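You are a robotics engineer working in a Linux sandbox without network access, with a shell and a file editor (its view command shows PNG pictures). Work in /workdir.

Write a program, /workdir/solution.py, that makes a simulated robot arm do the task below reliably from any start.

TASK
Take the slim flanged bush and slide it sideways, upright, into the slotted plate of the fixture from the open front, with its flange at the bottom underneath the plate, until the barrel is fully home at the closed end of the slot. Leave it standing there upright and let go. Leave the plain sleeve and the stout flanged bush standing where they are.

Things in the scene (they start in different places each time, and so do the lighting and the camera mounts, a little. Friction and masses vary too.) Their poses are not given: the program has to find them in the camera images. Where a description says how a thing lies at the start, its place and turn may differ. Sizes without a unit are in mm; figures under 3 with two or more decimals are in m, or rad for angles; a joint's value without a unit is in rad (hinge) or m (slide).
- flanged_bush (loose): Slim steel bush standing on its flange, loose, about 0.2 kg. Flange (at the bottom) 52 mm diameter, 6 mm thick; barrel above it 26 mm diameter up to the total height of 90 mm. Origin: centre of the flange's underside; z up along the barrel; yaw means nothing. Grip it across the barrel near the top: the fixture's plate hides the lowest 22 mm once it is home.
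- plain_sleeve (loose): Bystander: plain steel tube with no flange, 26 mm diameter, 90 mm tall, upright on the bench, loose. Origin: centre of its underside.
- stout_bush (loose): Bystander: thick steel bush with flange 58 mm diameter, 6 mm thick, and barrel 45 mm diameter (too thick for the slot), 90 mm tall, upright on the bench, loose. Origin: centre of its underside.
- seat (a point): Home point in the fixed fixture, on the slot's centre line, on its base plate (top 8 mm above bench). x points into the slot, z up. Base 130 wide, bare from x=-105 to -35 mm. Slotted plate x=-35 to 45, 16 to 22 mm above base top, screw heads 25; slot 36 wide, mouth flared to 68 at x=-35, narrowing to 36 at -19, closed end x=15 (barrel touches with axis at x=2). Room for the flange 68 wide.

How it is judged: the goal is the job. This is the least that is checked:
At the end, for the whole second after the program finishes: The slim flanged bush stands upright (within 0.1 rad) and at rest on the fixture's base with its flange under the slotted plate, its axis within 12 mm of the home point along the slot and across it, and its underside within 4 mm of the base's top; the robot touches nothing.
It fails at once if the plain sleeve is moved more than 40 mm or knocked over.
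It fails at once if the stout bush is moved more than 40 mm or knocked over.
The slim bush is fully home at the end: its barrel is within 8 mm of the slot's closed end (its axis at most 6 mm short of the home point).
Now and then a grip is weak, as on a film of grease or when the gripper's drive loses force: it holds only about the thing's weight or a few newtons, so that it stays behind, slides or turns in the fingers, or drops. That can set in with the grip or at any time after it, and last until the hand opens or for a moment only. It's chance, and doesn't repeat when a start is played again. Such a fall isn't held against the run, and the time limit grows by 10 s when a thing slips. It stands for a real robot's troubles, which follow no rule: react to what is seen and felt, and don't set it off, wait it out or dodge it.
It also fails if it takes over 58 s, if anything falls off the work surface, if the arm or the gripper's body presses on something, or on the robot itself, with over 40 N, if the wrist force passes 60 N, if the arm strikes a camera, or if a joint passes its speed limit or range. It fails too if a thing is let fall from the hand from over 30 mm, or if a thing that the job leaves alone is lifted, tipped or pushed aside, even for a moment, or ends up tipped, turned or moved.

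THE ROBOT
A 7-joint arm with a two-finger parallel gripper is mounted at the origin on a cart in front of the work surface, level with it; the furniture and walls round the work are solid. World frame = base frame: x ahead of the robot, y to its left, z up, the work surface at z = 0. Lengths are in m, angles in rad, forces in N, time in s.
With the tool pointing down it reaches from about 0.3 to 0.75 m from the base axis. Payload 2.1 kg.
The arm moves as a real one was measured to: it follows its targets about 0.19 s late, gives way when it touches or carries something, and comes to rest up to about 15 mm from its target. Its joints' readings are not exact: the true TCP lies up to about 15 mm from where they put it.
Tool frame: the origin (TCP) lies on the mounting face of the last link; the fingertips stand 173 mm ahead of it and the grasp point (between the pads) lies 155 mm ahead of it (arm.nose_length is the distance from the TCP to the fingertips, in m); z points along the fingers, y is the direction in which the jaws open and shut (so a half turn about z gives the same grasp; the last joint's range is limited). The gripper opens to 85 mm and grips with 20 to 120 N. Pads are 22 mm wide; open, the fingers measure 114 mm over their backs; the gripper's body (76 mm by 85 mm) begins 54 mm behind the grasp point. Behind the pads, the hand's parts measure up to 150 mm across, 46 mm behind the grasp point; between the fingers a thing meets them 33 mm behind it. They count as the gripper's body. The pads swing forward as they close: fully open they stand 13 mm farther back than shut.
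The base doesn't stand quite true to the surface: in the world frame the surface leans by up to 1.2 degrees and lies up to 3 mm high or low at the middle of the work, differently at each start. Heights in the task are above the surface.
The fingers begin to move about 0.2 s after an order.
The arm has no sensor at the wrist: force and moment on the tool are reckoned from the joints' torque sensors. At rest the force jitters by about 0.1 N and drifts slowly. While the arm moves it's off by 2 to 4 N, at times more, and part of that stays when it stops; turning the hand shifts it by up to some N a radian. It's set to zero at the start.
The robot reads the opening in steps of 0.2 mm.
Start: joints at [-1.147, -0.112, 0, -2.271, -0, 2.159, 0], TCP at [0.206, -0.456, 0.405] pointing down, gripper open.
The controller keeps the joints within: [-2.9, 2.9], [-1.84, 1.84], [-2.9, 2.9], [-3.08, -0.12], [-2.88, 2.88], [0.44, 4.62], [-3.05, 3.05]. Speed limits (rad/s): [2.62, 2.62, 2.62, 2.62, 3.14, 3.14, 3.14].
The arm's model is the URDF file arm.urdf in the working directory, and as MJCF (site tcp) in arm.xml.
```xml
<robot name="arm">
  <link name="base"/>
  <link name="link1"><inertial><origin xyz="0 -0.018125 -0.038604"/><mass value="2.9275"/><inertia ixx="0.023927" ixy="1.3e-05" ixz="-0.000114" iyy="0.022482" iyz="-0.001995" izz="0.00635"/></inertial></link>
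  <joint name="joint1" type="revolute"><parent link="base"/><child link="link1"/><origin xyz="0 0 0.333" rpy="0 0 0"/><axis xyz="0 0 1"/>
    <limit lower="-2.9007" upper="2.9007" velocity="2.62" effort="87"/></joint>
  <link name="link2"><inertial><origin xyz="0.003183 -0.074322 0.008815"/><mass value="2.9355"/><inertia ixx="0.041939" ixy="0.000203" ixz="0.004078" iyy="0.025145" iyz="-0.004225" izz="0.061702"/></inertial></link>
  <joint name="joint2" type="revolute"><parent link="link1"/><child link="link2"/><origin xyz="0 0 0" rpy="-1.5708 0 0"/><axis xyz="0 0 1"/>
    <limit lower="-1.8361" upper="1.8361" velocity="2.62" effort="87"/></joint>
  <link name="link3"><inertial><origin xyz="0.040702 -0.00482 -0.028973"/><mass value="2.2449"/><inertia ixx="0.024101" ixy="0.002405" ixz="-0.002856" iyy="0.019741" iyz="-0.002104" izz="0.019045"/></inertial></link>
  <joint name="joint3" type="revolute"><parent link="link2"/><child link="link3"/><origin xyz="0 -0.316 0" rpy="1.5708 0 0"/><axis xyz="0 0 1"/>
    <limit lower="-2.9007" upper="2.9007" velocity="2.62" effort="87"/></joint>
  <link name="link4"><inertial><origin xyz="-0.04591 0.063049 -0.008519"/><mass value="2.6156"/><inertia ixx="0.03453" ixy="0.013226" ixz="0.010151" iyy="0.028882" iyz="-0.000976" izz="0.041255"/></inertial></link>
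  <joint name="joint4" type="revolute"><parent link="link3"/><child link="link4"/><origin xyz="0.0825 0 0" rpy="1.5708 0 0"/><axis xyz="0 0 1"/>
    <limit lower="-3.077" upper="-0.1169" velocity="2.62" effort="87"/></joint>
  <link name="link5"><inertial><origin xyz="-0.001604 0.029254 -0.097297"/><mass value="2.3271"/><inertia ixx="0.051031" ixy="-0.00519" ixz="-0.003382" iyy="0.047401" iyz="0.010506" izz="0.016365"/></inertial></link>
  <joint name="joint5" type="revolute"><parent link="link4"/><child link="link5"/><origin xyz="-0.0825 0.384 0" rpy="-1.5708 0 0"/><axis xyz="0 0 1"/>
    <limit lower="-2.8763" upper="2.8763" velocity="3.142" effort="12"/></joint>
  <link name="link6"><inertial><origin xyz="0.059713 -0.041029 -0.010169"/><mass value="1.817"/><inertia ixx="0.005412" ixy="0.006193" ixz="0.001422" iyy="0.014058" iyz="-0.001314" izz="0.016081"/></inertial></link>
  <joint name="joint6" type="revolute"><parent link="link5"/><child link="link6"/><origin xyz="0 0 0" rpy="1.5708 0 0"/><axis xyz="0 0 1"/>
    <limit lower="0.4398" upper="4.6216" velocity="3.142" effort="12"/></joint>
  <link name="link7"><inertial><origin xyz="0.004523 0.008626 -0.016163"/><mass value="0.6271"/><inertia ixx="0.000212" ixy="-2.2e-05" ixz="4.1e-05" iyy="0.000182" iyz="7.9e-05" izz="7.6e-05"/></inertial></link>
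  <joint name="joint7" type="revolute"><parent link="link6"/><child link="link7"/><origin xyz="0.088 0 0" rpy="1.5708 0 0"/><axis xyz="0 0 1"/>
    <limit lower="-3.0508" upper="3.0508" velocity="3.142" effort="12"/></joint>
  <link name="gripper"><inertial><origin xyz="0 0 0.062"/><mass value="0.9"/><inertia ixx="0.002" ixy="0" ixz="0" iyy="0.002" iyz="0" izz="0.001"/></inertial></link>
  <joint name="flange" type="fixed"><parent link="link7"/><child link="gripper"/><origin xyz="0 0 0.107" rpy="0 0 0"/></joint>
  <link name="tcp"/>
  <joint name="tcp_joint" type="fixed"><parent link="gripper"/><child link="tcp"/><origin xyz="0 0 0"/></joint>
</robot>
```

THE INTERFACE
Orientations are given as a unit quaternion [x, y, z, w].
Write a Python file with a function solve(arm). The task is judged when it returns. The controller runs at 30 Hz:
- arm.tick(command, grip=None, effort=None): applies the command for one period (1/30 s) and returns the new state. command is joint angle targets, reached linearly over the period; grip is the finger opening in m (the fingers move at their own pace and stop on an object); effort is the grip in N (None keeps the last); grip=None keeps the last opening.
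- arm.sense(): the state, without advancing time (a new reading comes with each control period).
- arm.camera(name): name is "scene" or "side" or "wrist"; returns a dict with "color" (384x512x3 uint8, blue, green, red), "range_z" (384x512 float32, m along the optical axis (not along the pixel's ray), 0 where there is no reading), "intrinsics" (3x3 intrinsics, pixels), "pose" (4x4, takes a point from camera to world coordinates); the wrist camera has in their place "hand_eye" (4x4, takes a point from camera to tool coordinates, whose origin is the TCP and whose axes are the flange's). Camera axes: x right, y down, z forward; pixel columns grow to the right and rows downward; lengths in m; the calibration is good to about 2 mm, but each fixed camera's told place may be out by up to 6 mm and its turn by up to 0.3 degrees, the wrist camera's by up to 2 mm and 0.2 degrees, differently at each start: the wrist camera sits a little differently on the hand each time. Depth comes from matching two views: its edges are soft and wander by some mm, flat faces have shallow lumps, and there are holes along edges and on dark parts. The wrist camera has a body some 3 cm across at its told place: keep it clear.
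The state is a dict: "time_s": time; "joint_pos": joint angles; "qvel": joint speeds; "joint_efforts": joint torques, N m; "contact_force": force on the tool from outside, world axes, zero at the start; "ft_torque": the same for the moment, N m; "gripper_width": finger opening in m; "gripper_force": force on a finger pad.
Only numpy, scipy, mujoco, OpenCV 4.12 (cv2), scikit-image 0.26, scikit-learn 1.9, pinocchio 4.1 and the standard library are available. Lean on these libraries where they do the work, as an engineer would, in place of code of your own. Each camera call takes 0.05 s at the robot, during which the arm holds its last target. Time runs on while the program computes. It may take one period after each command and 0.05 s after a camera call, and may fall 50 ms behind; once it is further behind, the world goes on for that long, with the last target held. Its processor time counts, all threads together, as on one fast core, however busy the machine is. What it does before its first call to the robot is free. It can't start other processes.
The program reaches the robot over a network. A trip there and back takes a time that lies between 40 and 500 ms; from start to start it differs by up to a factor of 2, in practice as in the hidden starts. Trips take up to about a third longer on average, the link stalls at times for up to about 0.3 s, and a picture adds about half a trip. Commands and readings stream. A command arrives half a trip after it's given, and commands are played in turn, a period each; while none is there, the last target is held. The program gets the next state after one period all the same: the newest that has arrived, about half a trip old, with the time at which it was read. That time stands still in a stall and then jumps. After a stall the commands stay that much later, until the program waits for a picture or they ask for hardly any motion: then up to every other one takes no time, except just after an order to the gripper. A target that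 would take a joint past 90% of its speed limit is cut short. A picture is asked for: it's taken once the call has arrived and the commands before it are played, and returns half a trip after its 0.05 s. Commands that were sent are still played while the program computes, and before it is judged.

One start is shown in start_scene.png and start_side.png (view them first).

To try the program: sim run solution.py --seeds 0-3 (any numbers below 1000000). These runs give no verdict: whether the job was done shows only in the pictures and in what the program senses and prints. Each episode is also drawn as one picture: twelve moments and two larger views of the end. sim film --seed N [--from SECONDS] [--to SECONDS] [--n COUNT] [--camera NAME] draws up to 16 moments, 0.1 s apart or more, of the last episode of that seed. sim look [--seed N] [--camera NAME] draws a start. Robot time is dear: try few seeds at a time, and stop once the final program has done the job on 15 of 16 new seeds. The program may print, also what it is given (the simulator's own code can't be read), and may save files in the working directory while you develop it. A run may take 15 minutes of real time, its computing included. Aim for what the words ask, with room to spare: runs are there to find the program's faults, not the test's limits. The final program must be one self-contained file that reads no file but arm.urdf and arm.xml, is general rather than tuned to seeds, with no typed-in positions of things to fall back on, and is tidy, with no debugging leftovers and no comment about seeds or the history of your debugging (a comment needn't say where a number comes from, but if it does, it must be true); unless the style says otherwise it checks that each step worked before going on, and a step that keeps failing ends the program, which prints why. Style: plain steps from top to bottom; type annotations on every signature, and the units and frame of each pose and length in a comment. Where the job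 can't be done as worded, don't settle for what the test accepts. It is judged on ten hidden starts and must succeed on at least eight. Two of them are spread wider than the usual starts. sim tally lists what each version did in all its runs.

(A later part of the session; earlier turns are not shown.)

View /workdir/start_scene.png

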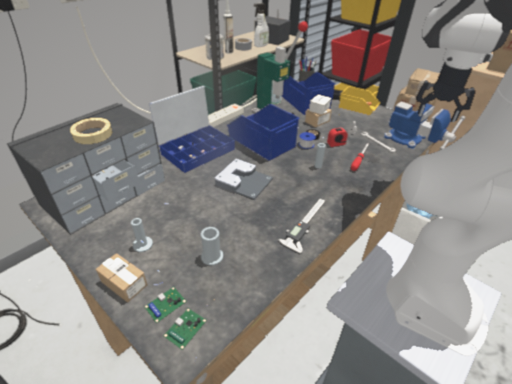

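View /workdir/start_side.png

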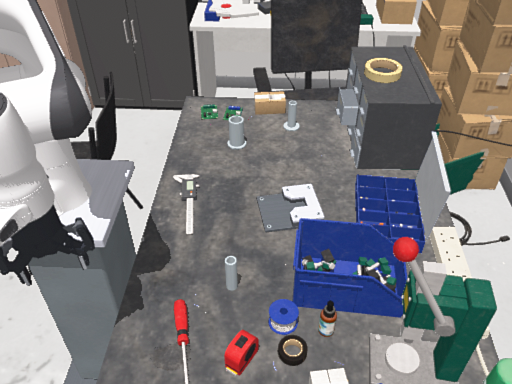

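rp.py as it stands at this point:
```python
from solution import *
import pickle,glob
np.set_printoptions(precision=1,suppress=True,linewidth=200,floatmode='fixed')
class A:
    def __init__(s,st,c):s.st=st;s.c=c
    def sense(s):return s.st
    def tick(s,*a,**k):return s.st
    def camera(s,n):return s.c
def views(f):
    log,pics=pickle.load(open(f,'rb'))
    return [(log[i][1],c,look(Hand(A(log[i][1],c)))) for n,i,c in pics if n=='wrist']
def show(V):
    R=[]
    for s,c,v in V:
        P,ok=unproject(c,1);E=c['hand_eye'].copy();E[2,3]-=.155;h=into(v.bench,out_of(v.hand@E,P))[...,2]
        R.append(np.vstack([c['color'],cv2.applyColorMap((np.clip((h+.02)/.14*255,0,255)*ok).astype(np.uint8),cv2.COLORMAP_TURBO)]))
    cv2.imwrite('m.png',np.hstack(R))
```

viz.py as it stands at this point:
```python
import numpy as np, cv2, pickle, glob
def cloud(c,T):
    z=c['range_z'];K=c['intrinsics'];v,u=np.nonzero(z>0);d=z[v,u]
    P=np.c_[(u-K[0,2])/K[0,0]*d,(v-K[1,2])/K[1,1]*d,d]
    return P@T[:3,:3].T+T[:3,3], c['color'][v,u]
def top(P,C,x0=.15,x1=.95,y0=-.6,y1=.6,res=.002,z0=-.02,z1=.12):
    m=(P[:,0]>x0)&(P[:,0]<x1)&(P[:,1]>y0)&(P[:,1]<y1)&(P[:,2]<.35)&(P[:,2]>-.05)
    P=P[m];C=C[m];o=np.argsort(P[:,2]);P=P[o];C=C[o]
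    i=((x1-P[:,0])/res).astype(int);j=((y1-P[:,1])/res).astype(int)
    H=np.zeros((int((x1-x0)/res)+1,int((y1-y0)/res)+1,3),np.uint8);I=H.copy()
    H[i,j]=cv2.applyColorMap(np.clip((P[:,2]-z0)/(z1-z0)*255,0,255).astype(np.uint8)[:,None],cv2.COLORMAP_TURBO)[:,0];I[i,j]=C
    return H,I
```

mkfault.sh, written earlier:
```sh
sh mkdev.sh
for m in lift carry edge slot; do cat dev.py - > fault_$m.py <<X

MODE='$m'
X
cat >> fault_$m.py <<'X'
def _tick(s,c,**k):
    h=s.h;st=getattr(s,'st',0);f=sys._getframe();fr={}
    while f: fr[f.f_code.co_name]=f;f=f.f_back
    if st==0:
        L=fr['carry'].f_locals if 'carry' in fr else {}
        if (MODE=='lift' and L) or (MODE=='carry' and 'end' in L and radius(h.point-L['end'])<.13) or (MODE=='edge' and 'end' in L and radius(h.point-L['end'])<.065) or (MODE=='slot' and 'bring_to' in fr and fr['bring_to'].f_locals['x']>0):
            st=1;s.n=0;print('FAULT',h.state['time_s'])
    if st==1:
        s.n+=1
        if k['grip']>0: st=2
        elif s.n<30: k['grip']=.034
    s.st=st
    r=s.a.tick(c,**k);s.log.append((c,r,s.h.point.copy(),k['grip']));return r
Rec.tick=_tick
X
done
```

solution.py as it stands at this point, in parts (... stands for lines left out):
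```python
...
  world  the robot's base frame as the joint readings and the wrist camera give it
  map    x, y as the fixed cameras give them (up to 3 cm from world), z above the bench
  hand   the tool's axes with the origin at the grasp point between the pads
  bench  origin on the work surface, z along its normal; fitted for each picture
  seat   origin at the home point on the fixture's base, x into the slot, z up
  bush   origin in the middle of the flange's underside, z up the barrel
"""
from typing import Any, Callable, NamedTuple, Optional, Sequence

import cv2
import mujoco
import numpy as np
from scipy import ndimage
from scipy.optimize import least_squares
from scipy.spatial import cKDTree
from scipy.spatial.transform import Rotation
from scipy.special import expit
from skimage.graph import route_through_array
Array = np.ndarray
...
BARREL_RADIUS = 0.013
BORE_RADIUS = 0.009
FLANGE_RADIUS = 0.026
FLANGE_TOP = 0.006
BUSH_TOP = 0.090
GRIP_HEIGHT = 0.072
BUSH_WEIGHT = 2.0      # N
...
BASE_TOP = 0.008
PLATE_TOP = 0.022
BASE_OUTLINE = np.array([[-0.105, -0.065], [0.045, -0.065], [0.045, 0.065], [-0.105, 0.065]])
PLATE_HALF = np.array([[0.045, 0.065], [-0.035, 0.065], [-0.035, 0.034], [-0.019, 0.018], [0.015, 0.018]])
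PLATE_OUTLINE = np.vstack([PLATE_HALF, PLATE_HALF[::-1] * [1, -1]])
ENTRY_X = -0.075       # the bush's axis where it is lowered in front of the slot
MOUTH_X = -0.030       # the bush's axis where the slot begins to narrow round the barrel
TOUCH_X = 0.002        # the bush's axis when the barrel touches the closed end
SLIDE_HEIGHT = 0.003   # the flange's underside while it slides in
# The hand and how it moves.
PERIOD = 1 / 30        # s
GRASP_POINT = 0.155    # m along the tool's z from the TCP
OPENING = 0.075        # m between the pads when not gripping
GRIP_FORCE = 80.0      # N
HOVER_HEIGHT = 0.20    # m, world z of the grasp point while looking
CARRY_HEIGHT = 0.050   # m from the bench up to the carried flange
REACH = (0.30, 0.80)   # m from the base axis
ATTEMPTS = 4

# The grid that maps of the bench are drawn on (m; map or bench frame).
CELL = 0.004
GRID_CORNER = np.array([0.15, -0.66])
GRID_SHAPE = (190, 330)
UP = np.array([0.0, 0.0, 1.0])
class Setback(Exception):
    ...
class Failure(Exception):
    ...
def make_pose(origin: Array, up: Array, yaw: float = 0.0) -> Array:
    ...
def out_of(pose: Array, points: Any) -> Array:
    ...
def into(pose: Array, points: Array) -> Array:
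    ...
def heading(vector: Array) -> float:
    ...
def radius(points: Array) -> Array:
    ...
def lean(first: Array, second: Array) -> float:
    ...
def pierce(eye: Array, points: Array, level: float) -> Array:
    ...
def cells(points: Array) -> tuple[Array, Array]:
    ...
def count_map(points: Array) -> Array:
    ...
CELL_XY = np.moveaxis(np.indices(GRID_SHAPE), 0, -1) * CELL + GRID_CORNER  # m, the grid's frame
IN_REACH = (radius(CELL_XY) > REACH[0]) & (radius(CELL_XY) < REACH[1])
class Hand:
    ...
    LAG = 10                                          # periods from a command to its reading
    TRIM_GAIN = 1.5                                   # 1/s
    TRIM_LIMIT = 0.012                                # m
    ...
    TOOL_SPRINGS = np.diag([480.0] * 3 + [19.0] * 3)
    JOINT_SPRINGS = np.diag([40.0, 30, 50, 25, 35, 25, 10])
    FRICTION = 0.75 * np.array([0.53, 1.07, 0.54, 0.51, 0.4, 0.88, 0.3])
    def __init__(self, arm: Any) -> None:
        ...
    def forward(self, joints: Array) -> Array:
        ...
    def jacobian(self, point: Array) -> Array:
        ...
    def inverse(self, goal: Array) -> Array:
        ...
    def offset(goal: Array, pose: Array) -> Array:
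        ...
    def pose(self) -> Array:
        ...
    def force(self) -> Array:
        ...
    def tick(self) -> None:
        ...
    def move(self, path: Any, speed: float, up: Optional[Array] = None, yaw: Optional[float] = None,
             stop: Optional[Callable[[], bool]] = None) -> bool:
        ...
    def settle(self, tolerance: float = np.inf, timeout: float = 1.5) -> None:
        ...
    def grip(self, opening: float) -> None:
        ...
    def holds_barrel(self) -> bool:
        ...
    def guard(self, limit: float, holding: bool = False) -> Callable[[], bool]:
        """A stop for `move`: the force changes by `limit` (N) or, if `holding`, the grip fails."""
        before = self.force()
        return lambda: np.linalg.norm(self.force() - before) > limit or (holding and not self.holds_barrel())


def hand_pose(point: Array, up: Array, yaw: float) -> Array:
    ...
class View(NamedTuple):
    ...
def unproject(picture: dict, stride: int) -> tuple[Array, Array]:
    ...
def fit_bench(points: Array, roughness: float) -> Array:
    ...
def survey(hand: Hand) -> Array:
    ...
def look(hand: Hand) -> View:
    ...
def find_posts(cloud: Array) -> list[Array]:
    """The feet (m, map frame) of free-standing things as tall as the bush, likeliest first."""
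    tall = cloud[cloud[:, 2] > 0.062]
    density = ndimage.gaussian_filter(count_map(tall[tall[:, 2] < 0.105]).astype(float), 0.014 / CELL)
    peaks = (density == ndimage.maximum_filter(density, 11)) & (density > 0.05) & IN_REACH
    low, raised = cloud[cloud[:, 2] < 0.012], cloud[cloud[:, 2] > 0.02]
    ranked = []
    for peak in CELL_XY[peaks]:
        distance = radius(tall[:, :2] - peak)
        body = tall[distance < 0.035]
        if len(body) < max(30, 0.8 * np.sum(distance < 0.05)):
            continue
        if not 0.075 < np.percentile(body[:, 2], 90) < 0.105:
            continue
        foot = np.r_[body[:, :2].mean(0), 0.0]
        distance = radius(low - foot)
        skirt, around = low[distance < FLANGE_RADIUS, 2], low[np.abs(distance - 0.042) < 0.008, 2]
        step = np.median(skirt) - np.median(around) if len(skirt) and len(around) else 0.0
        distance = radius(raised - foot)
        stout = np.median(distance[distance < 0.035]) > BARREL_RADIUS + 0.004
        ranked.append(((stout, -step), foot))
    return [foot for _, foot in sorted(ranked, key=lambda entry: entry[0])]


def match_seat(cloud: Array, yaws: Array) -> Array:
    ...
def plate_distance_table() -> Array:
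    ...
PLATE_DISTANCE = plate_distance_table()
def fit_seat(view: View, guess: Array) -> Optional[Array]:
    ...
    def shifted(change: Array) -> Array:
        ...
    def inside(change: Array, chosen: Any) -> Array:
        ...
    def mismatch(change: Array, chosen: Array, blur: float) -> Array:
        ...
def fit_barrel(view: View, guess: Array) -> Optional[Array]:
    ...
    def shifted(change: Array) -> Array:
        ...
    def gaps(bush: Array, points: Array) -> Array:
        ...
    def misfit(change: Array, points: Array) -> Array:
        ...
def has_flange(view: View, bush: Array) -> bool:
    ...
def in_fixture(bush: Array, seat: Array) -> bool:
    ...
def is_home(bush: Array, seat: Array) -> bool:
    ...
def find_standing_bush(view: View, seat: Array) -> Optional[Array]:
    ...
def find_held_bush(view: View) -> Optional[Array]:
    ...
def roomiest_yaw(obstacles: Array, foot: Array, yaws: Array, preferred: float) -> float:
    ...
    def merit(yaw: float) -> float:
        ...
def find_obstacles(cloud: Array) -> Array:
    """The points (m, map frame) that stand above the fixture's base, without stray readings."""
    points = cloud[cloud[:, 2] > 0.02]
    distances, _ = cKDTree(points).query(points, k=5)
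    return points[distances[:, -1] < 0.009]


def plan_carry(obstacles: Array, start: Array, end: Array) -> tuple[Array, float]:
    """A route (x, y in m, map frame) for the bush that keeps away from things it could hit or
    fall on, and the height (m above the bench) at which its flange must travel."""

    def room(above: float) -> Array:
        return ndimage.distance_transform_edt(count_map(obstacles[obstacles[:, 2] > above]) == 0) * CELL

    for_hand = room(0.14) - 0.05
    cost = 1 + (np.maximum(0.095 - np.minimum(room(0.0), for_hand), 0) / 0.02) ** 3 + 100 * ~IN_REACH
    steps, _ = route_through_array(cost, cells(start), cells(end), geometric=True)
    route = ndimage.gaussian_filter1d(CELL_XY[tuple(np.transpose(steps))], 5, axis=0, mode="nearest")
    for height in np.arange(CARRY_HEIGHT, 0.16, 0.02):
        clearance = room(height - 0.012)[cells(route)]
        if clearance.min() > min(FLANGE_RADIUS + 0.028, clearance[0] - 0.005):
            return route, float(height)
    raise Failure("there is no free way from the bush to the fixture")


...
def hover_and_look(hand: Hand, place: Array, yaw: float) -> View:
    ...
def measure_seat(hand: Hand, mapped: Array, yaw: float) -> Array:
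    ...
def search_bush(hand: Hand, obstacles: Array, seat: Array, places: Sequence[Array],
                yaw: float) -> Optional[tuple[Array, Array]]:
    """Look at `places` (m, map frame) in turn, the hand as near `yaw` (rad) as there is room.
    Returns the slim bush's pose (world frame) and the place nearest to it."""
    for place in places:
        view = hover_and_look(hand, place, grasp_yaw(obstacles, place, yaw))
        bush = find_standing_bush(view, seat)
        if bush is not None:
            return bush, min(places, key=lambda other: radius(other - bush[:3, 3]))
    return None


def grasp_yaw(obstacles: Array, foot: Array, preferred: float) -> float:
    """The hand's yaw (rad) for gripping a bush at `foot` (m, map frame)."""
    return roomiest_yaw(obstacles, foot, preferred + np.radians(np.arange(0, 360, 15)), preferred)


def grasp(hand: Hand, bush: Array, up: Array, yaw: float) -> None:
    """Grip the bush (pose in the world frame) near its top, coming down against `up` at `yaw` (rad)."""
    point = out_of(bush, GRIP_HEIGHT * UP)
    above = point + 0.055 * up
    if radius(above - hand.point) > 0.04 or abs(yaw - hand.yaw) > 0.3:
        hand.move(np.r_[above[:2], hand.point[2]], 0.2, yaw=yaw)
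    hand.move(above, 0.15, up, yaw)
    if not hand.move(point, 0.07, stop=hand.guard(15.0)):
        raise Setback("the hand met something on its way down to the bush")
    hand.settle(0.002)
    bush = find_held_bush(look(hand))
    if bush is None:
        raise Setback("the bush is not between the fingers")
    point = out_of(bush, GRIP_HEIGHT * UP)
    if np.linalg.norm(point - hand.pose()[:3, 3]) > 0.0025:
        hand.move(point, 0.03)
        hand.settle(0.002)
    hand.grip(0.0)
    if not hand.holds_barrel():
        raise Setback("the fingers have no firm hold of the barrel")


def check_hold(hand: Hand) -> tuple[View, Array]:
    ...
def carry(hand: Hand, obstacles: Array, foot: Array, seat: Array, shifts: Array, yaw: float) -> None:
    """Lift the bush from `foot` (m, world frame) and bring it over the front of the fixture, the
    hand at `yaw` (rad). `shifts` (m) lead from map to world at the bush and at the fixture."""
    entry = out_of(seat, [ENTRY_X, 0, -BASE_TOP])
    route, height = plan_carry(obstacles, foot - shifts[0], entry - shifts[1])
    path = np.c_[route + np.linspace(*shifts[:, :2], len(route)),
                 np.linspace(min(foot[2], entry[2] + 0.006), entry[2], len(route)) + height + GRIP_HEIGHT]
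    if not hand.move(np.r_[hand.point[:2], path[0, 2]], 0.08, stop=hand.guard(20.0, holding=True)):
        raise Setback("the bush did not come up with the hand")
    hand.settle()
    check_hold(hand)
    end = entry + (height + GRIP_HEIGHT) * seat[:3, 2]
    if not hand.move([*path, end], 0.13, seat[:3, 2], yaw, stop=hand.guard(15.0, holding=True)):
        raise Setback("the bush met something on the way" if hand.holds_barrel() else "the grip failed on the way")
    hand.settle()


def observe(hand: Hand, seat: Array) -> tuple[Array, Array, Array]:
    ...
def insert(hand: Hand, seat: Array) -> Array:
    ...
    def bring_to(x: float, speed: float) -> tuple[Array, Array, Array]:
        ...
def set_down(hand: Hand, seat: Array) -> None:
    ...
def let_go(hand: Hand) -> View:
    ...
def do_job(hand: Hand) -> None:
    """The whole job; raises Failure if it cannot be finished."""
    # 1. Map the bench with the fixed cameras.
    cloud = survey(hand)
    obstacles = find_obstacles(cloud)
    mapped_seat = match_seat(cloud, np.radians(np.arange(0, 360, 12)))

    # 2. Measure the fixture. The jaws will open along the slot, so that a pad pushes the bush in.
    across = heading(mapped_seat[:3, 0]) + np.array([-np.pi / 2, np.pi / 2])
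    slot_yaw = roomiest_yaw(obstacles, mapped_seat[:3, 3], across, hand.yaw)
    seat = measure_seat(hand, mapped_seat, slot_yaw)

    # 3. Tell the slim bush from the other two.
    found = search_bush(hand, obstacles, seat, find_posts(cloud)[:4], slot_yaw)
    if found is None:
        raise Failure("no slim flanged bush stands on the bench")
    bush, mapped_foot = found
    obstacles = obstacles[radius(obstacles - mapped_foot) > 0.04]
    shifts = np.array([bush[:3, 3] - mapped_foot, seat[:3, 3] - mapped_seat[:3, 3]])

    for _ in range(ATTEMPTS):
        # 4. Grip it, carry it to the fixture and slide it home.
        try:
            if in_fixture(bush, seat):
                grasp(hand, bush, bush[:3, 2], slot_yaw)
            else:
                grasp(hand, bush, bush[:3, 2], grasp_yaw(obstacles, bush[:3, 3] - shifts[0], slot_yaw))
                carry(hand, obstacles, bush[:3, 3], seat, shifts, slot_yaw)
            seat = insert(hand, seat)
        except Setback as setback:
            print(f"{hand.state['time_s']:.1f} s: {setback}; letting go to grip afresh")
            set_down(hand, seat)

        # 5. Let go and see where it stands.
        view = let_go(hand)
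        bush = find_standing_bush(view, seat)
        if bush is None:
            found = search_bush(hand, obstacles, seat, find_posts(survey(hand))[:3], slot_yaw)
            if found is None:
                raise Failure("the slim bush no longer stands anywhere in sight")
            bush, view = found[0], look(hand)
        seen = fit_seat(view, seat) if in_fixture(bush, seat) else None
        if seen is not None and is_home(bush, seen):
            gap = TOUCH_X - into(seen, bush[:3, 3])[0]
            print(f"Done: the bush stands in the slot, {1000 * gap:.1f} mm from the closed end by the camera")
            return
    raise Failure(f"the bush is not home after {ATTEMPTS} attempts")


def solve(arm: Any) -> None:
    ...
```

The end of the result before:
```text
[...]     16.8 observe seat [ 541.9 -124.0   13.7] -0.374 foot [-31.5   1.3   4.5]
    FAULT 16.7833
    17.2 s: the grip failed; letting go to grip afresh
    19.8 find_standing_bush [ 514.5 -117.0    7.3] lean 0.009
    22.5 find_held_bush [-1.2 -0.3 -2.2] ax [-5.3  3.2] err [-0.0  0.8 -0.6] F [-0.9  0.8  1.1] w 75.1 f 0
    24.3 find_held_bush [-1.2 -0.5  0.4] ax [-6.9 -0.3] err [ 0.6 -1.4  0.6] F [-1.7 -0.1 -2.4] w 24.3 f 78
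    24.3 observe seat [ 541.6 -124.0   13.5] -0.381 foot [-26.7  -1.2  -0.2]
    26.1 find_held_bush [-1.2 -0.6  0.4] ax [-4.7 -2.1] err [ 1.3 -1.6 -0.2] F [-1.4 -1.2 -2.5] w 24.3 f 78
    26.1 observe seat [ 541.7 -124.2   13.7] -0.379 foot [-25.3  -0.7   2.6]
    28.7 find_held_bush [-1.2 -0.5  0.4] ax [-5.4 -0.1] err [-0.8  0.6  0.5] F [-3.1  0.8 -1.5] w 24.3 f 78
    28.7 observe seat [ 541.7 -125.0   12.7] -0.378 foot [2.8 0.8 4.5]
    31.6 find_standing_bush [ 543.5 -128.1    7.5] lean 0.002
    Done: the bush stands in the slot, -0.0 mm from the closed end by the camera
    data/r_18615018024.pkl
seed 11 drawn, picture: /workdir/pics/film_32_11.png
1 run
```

```bash
cd /workdir; sim film --seed 12 --from 22.0 --to 23.5 --n 16 --camera wrist; sim film --seed 10 --from 14.9 --to 16.4 --n 16 --camera wrist; python -c "
from rp import *
log,p=pickle.load(open('data/r_18552792154.pkl','rb'));h=Hand(A(log[0][1],0))
for c,s,pt,g in log[::2]:
  if 12.6<s['time_s']<13.8 or 21.9<s['time_s']<23.3: print('%.2f'%s['time_s'],(h.forward(s['joint_pos'])[:3,3])*1e3,s['contact_force'],'%.1f %.0f'%(s['gripper_width']*1e3,s['gripper_force']))
log,p=pickle.load(open('data/r_18615018024.pkl','rb'))
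print([(round(s['gripper_width']*1e3,1),round(s['gripper_force'])) for c,s,pt,g in log if 10.2<s['time_s']<13.4])"; ls -t pics | head -3
```

```text
picture: /workdir/pics/part_0_12.png
picture: /workdir/pics/part_1_10.png
12.72 [566.3 315.8 132.1] [-1.4 -0.4 -3.6] 25.0 39
12.78 [566.3 315.7 131.9] [-1.4 -0.2 -3.0] 25.3 27
12.86 [566.3 315.7 131.9] [-1.4 -0.6 -2.4] 25.3 19
12.88 [566.3 315.7 131.9] [-1.3 -0.2 -2.1] 25.1 16
12.98 [566.3 315.8 132.0] [-1.1 -0.0 -0.6] 13.3 0
13.05 [566.4 315.8 132.1] [-1.3 -0.0 -0.6] 2.6 0
13.12 [566.4 315.8 132.1] [-1.5  0.0 -0.6] 0.0 0
13.19 [566.4 315.8 132.1] [-1.4  0.1 -0.5] 0.0 0
13.26 [566.4 315.8 132.2] [-2.3  0.5 -0.4] 0.0 0
13.32 [566.6 315.5 132.5] [-1.7  1.2 -0.8] 0.0 0
13.38 [566.6 314.0 132.8] [-0.9  0.9 -0.3] 0.0 0
13.46 [565.8 311.3 132.5] [-1.7  0.7 -0.6] 0.0 0
13.52 [565.2 309.3 132.0] [-1.8  0.4  0.6] 0.0 0
13.58 [564.7 307.8 131.6] [-1.3 -0.2  0.7] 0.0 0
13.65 [564.5 307.0 131.3] [-1.3 -0.3  1.4] 0.0 0
13.72 [564.2 306.8 131.2] [-1.5 -0.2  0.9] 0.0 0
13.78 [564.1 306.8 131.2] [-1.3 -0.0  0.9] 0.0 0
21.95 [563.5 224.5 127.7] [-0.7  0.7 -1.5] 24.8 47
22.02 [563.5 211.5 128.1] [-1.2  0.9 -2.7] 24.8 47
22.08 [563.5 198.1 128.3] [-1.1  1.1 -2.6] 24.8 47
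22.15 [563.4 184.5 128.5] [-1.3  0.5 -1.7] 24.8 47
22.23 [563.2 168.9 128.7] [-2.2  1.3 -2.6] 24.8 47
22.29 [562.9 155.0 129.0] [-1.5  0.6 -4.2] 24.8 47
22.35 [562.7 142.9 129.2] [-2.6  2.0 -1.5] 24.8 47
22.42 [562.8 129.3 129.8] [-0.9  1.7 -0.6] 32.0 0
22.49 [563.7 114.4 131.9] [-3.2 -0.8 -0.2] 34.0 0
22.55 [565.1 103.1 133.8] [-2.1  1.1 -0.4] 34.0 0
22.62 [568.0  89.5 136.1] [-2.4  0.9  0.4] 34.0 0
22.68 [570.4  79.8 137.1] [-2.5  1.4 -0.2] 34.0 0
22.76 [573.8  69.2 138.2] [-2.9  1.1  0.8] 34.0 0
22.82 [576.0  63.7 138.4] [-2.0  1.2  0.4] 34.0 0
22.89 [577.7  60.6 137.7] [-2.0  0.6  0.7] 34.0 0
22.95 [578.4  60.5 136.8] [-3.1  0.7  0.2] 34.0 0
23.02 [578.9  61.4 135.6] [-3.2  0.8  1.1] 34.0 0
23.08 [579.2  62.1 134.9] [-3.4 -0.3  1.1] 34.0 0
23.16 [579.4  62.7 134.3] [-3.3 -0.3  0.6] 34.0 0
23.22 [579.5  63.1 134.1] [-3.5 -0.0  0.2] 34.0 0
23.29 [579.6  63.4 134.1] [-2.7 -0.5  0.4] 34.0 0
[(24.3, 78), (24.3, 78), (24.3, 78), (24.3, 78), (24.3, 78), (24.3, 78), (24.3, 78), (24.3, 78), (24.3, 78), (24.3, 78), (25.1, 33), (25.5, 21), (24.3, 68), (24.1, 79), (24.1, 79), (24.1, 79), (24.1, 79), (24.1, 79), (24.1, 79), (24.1, 79), (24.1, 79), (24.1, 79), (24.1, 79), (24.1, 79), (24.1, 79), (24.1, 79), (24.1, 79), (24.1, 79), (24.1, 79), (24.1, 79), (24.1, 79), (24.1, 79), (24.1, 79), (24.1, 79), (24.1, 79), (24.1, 79), (24.1, 79), (24.1, 79), (24.1, 79), (24.1, 79), (24.1, 79), (24.1, 79), (24.1, 79), (24.1, 79), (24.1, 79), (24.1, 79), (24.1, 79), (24.1, 79), (24.1, 79), (24.1, 79), (24.1, 79), (24.1, 79), (24.1, 79), (24.1, 79), (24.1, 79), (24.1, 79), (24.1, 79), (24.1, 79), (24.1, 79), (24.1, 79), (24.1, 79), (24.1, 79), (24.1, 79), (24.1, 79), (24.1, 79), (24.1, 79), (24.1, 79), (24.1, 79), (24.1, 79), (24.1, 79), (24.1, 79), (24.1, 79), (24.1, 79), (24.1, 79), (24.1, 79), (24.1, 79), (24.1, 79), (24.1, 79), (24.1, 79), (24.1, 79), (24.1, 79), (24.1, 79), (24.1, 79), (24.1, 79), (24.1, 79), (24.1, 79), (24.1, 79)]
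part_1_10.png
part_0_12.png
film_32_11.png
```

View /workdir/pics/part_0_12.png

View /workdir/pics/part_1_10.png

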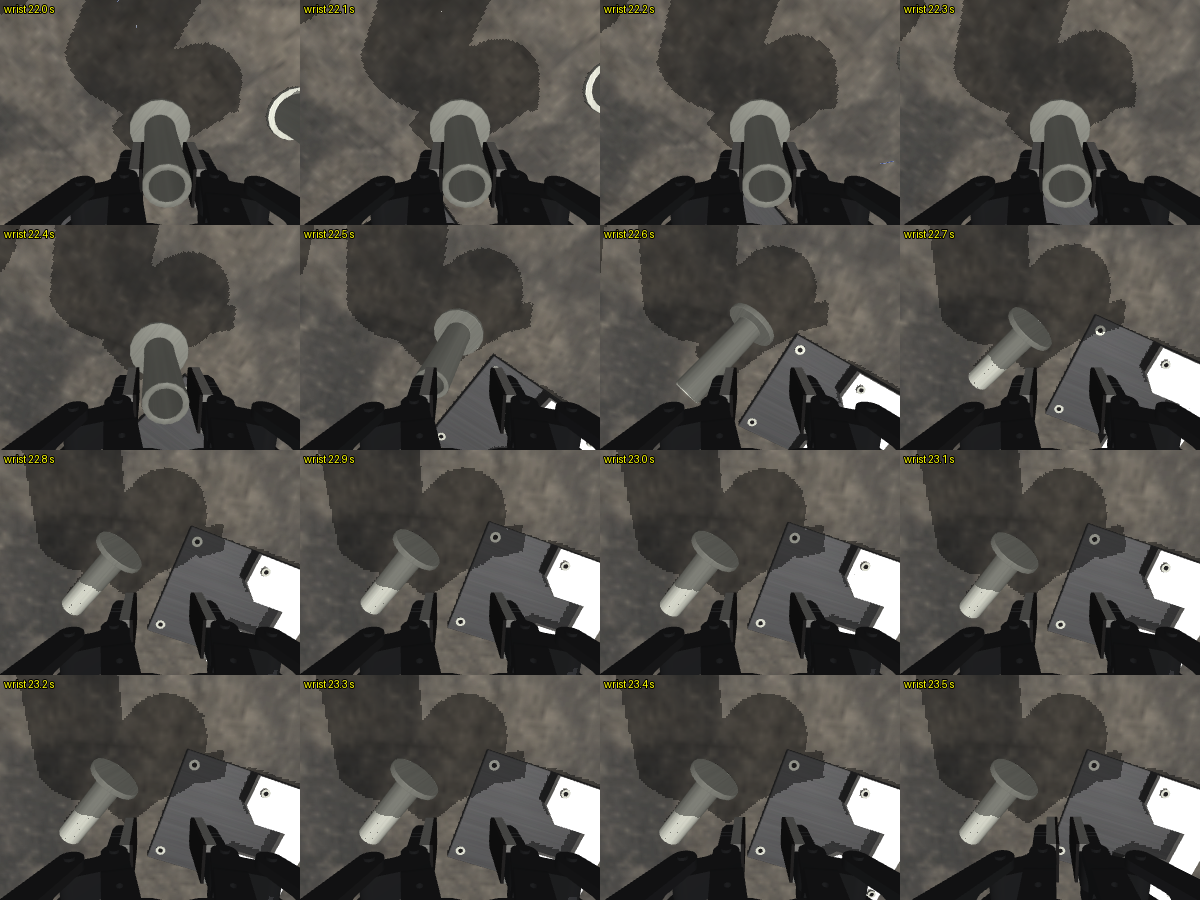

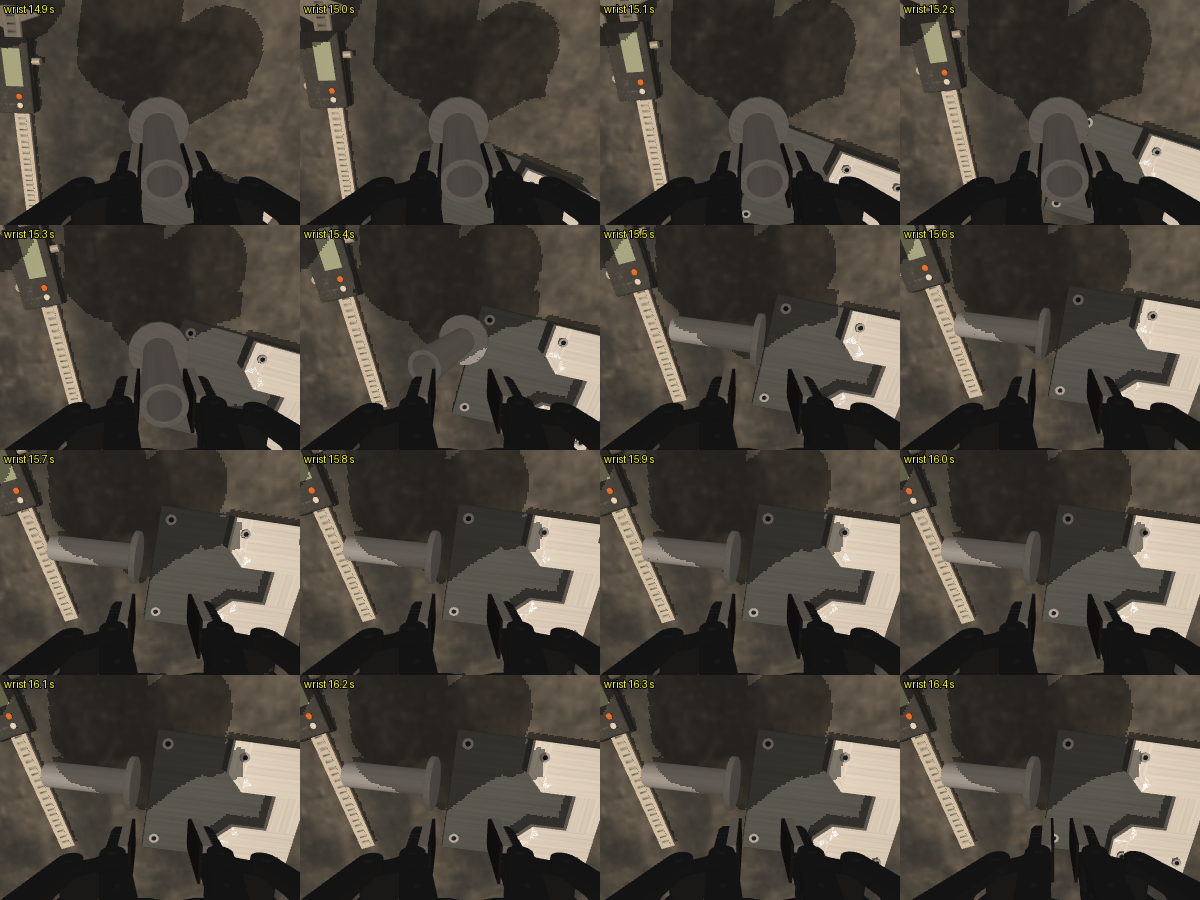

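```bash
cd /workdir; python - <<'E'
s=open('solution.py').read()
def rep(a,b):
    global s
    assert s.count(a)==1,a
    s=s.replace(a,b)
rep('''def plan_carry(obstacles: Array, start: Array, end: Array) -> tuple[Array, float]:
    """A route (x, y in m, map frame) for the bush that keeps away from things it could hit or
    fall on, and the height (m above the bench) at which its flange must travel."""

    def room(above: float) -> Array:
''','''def plan_carry(obstacles: Array, start: Array, seat: Array) -> tuple[Array, float]:
    """A route from `start` to the front of the slot that keeps away from things the bush could
    hit or fall on, and the height at which its flange must travel. All in m, map frame."""

    def room(above: float) -> Array:
        """Each cell's distance (m) from the nearest thing higher than `above` (m)."""
''')
rep('''    for_hand = room(0.14) - 0.05
    cost = 1 + (np.maximum(0.095 - np.minimum(room(0.0), for_hand), 0) / 0.02) ** 3 + 100 * ~IN_REACH
    steps, _ = route_through_array(cost, cells(start), cells(end), geometric=True)
''','''    # Low things need room for the flange, taller ones a wide berth, the tallest room for the hand.
    lack = np.max([0.05 - room(0.0), 0.095 - room(0.042), 0.145 - room(0.14)], axis=0)
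    cost = 1 + (np.maximum(lack, 0) / 0.02) ** 3 + 100 * ~IN_REACH
    # A bush that falls on the base's edge topples, so the route crosses that edge squarely.
    corners = np.transpose(cells(out_of(seat, np.c_[BASE_OUTLINE, np.zeros(4)]))[::-1]).astype(np.int32)
    cost += cv2.polylines(np.zeros(GRID_SHAPE), [corners], True, 3.0, round(2 * FLANGE_RADIUS / CELL))
    steps, _ = route_through_array(cost, cells(start), cells(out_of(seat, [ENTRY_X, 0, 0])), geometric=True)
''')
rep("plan_carry(obstacles, foot - shifts[0], entry - shifts[1])","plan_carry(obstacles, foot - shifts[0], make_pose(-shifts[1], UP) @ seat)")
rep("REACH = (0.30, 0.80)","REACH = (0.28, 0.82)")
rep('''        return lambda: np.linalg.norm(self.force() - before) > limit or (holding and not self.holds_barrel())
''','''
        def tripped() -> bool:
            return np.linalg.norm(self.force() - before) > limit or (holding and not self.holds_barrel())

        return tripped
''')
rep("key=lambda entry: entry[0]","key=itemgetter(0)")
rep("from typing","from operator import itemgetter\nfrom typing")
rep("min(places, key=lambda other: radius(other - bush[:3, 3]))","places[np.argmin(radius(np.array(places) - bush[:3, 3]))]")
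rep('''def grasp(hand: Hand, bush: Array, up: Array, yaw: float) -> None:
    """Grip the bush (pose in the world frame) near its top, coming down against `up` at `yaw` (rad)."""
    point = out_of(bush, GRIP_HEIGHT * UP)
    above = point + 0.055 * up
''','''def grasp(hand: Hand, bush: Array, yaw: float) -> None:
    """Grip the bush (pose in the world frame) near its top, coming down its axis at `yaw` (rad)."""
    point, above = out_of(bush, [GRIP_HEIGHT * UP, (GRIP_HEIGHT + 0.055) * UP])   # m, world frame
''')
rep("hand.move(above, 0.15, up, yaw)","hand.move(above, 0.15, bush[:3, 2], yaw)")
s=s.replace("grasp(hand, bush, bush[:3, 2], ","grasp(hand, bush, ")
open('solution.py','w').write(s)
E
cat > t7.py <<'E'
from rp import *
from viz import top
R=[]
for f in sorted(glob.glob('data/r_*'))[:16]:
    log,pics=pickle.load(open(f,'rb'));a=A(log[0][1],0);d={n:c for n,i,c in pics[:2]};a.camera=lambda n:d[n];h=Hand(a)
    c=survey(h);o=find_obstacles(c);s=match_seat(c,np.radians(np.arange(0,360,12)));P=find_posts(c)
    V=views(f);v=V[0][2];seat=fit_seat(v,v.bench@match_seat(into(v.bench,v.points),np.linspace(-.6,.6,13)));sh=seat[:3,3]-s[:3,3]
    o2=o[radius(o-P[0])>.04];T=np.array([h.forward(x[1]['joint_pos'])[:3,3] for x in log]);T=T[T[:,2]<.16]-sh
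    r,H=plan_carry(o2,P[0],s);print(H,'clear %.0f'%(1e3*cKDTree(o2[o2[:,2]>.045,:2]).query(T[:,:2])[0].min()),sh*1e3)
    I=top(c,np.zeros((len(c),3)),x0=.3,x1=.85,y0=-.45,y1=.5,z0=-.01,z1=.1)[0]
    for p,col in ((P[0],(255,255,255)),)+tuple((p,(0,255,0)) for p in P[1:] if p[1]>-.35):
        r,H=plan_carry(o[radius(o-p)>.04],p,s);cv2.polylines(I,[np.c_[(.5-r[:,1])/.002,(.85-r[:,0])/.002].astype(np.int32)],False,col if H<.06 else (0,0,255),2)
    R.append(I)
cv2.imwrite('m.png',np.vstack([np.hstack(R[i:i+4]) for i in range(0,16,4)]))
E
python t7.py
```

View /workdir/m.png

```text
0.05 clear 58 [ 5.8 -4.7  5.2]
0.05 clear 62 [12.4 -7.9  8.7]
0.05 clear 88 [ 9.4 -7.0  4.1]
0.05 clear 147 [15.8 -8.4  9.4]
0.05 clear 81 [  4.2 -13.7   9.7]
0.05 clear 59 [ 5.3 -0.9  8.7]
0.05 clear 79 [  8.2 -15.3   7.5]
0.05 clear 28 [ 15.2 -11.2   6.0]
0.05 clear 111 [ 12.9 -11.3   6.2]
0.05 clear 66 [13.5 -9.7 15.3]
0.05 clear 67 [14.4 -3.8  8.5]
0.05 clear 73 [10.7 -6.7  7.3]
0.05 clear 99 [15.1 -5.8  8.6]
0.05 clear 105 [15.3 -4.2 13.1]
0.05 clear 58 [10.0  0.7  7.7]
0.05 clear 149 [ 8.0 -8.8 11.6]
```

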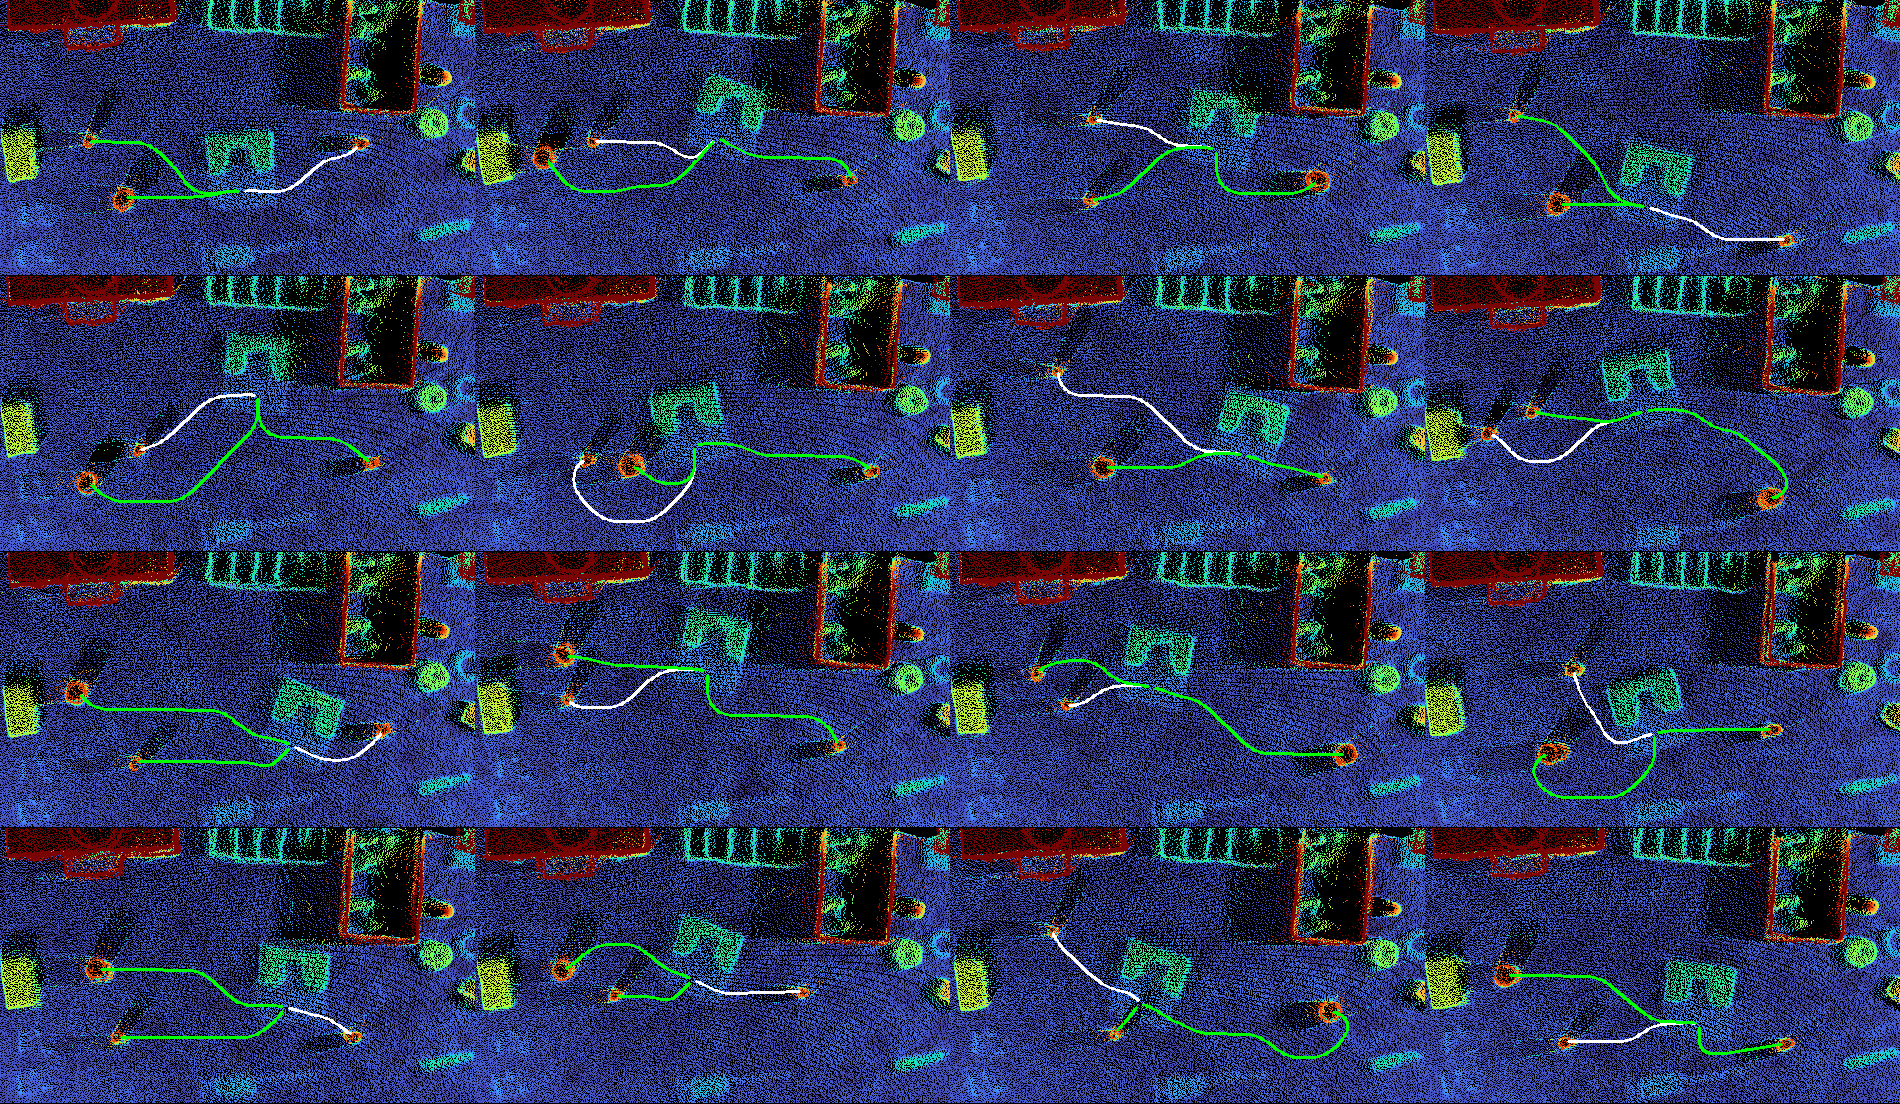

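```bash
cd /workdir; python - <<'E'
s=open('solution.py').read()
a='''        if clearance.min() > min(FLANGE_RADIUS + 0.028, clearance[0] - 0.005):
'''
assert a in s
s=s.replace(a,'''        leaving = clearance[0] - 0.006 + 0.3 * radius(route - route[0])   # m needed after a tight start
        if np.all(clearance > np.minimum(FLANGE_RADIUS + 0.028, leaving)):
''')
open('solution.py','w').write(s)
E
sed -i "s/)<.13)/)<.32)/; s/)<.065)/)<.01)/" mkfault.sh; sh mkfault.sh; (sim run fault_carry.py --seeds 10; sim run fault_edge.py --seeds 15; sim run fault_lift.py --seeds 9) | grep -v -e printed -e find_held
```

```text
seed 10: ran (38.03 s, 0.28 s of it while the program computed)
  peaks (forces smoothed over 0.04 s; joint_speed as a share of its limit): {'wrist_N': 3.93, 'joint_speed': 0.5}
    6.3 find_standing_bush [675.5 275.7  -0.7] lean 0.001
    FAULT 12.7417
    13.2 s: the grip failed on the way; letting go to grip afresh
    16.3 find_standing_bush [632.4 171.3  -0.4] lean 0.007
    26.7 observe seat [ 569.4 -116.7   15.8] -0.277 foot [-73.1   0.2  42.3]
    28.3 observe seat [ 568.1 -115.3   15.3] -0.288 foot [-73.9  -1.5   3.8]
    31.2 observe seat [ 569.3 -117.2   14.5] -0.282 foot [-32.2   2.1   4.0]
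    33.4 observe seat [ 569.5 -117.9   14.6] -0.276 foot [2.1 0.9 2.6]
    36.5 find_standing_bush [ 572.1 -118.8    7.6] lean 0.016
    Done: the bush stands in the slot, -0.8 mm from the closed end by the camera
    data/r_18838046906.pkl
seed 10 drawn, picture: /workdir/pics/film_33_10.png
1 run
seed 15: ran (23.36 s, 0.27 s of it while the program computed)
  peaks (forces smoothed over 0.04 s; joint_speed as a share of its limit): {'wrist_N': 3.99, 'joint_speed': 0.54}
    6.3 find_standing_bush [658.7 290.0  -0.3] lean 0.011
    FAULT 13.6083
    14.8 s: the bush is no longer held; letting go to grip afresh
    17.4 find_standing_bush None
    19.5 find_standing_bush None
    21.9 find_standing_bush None
    Stopped the slim bush no longer stands anywhere in sight
    data/r_18890879760.pkl
seed 15 drawn, picture: /workdir/pics/film_34_15.png
1 run
seed 9: ran (33.08 s, 0.28 s of it while the program computed)
  peaks (forces smoothed over 0.04 s; joint_speed as a share of its limit): {'wrist_N': 3.66, 'joint_speed': 0.39}
    6.1 find_standing_bush [554.3 372.9  -0.4] lean 0.017
    FAULT 10.7583
    11.2 s: the bush did not come up with the hand; letting go to grip afresh
    13.7 find_standing_bush [555.8 372.1  -0.3] lean 0.004
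    22.4 observe seat [663.7  66.8  14.3] 0.230 foot [-73.5  -0.4  41.9]
    23.9 observe seat [661.5  67.5  14.2] 0.214 foot [-73.6  -1.7   1.5]
    25.9 observe seat [663.5  66.8  13.8] 0.223 foot [-32.3   0.4   3.4]
    28.6 observe seat [663.7  66.3  13.3] 0.225 foot [ 2.1 -0.2  3.8]
    31.6 find_standing_bush [665.6  64.3   7.6] lean 0.012
    Done: the bush stands in the slot, 0.4 mm from the closed end by the camera
    data/r_18953803861.pkl
seed 9 drawn, picture: /workdir/pics/film_35_9.png
1 run
```

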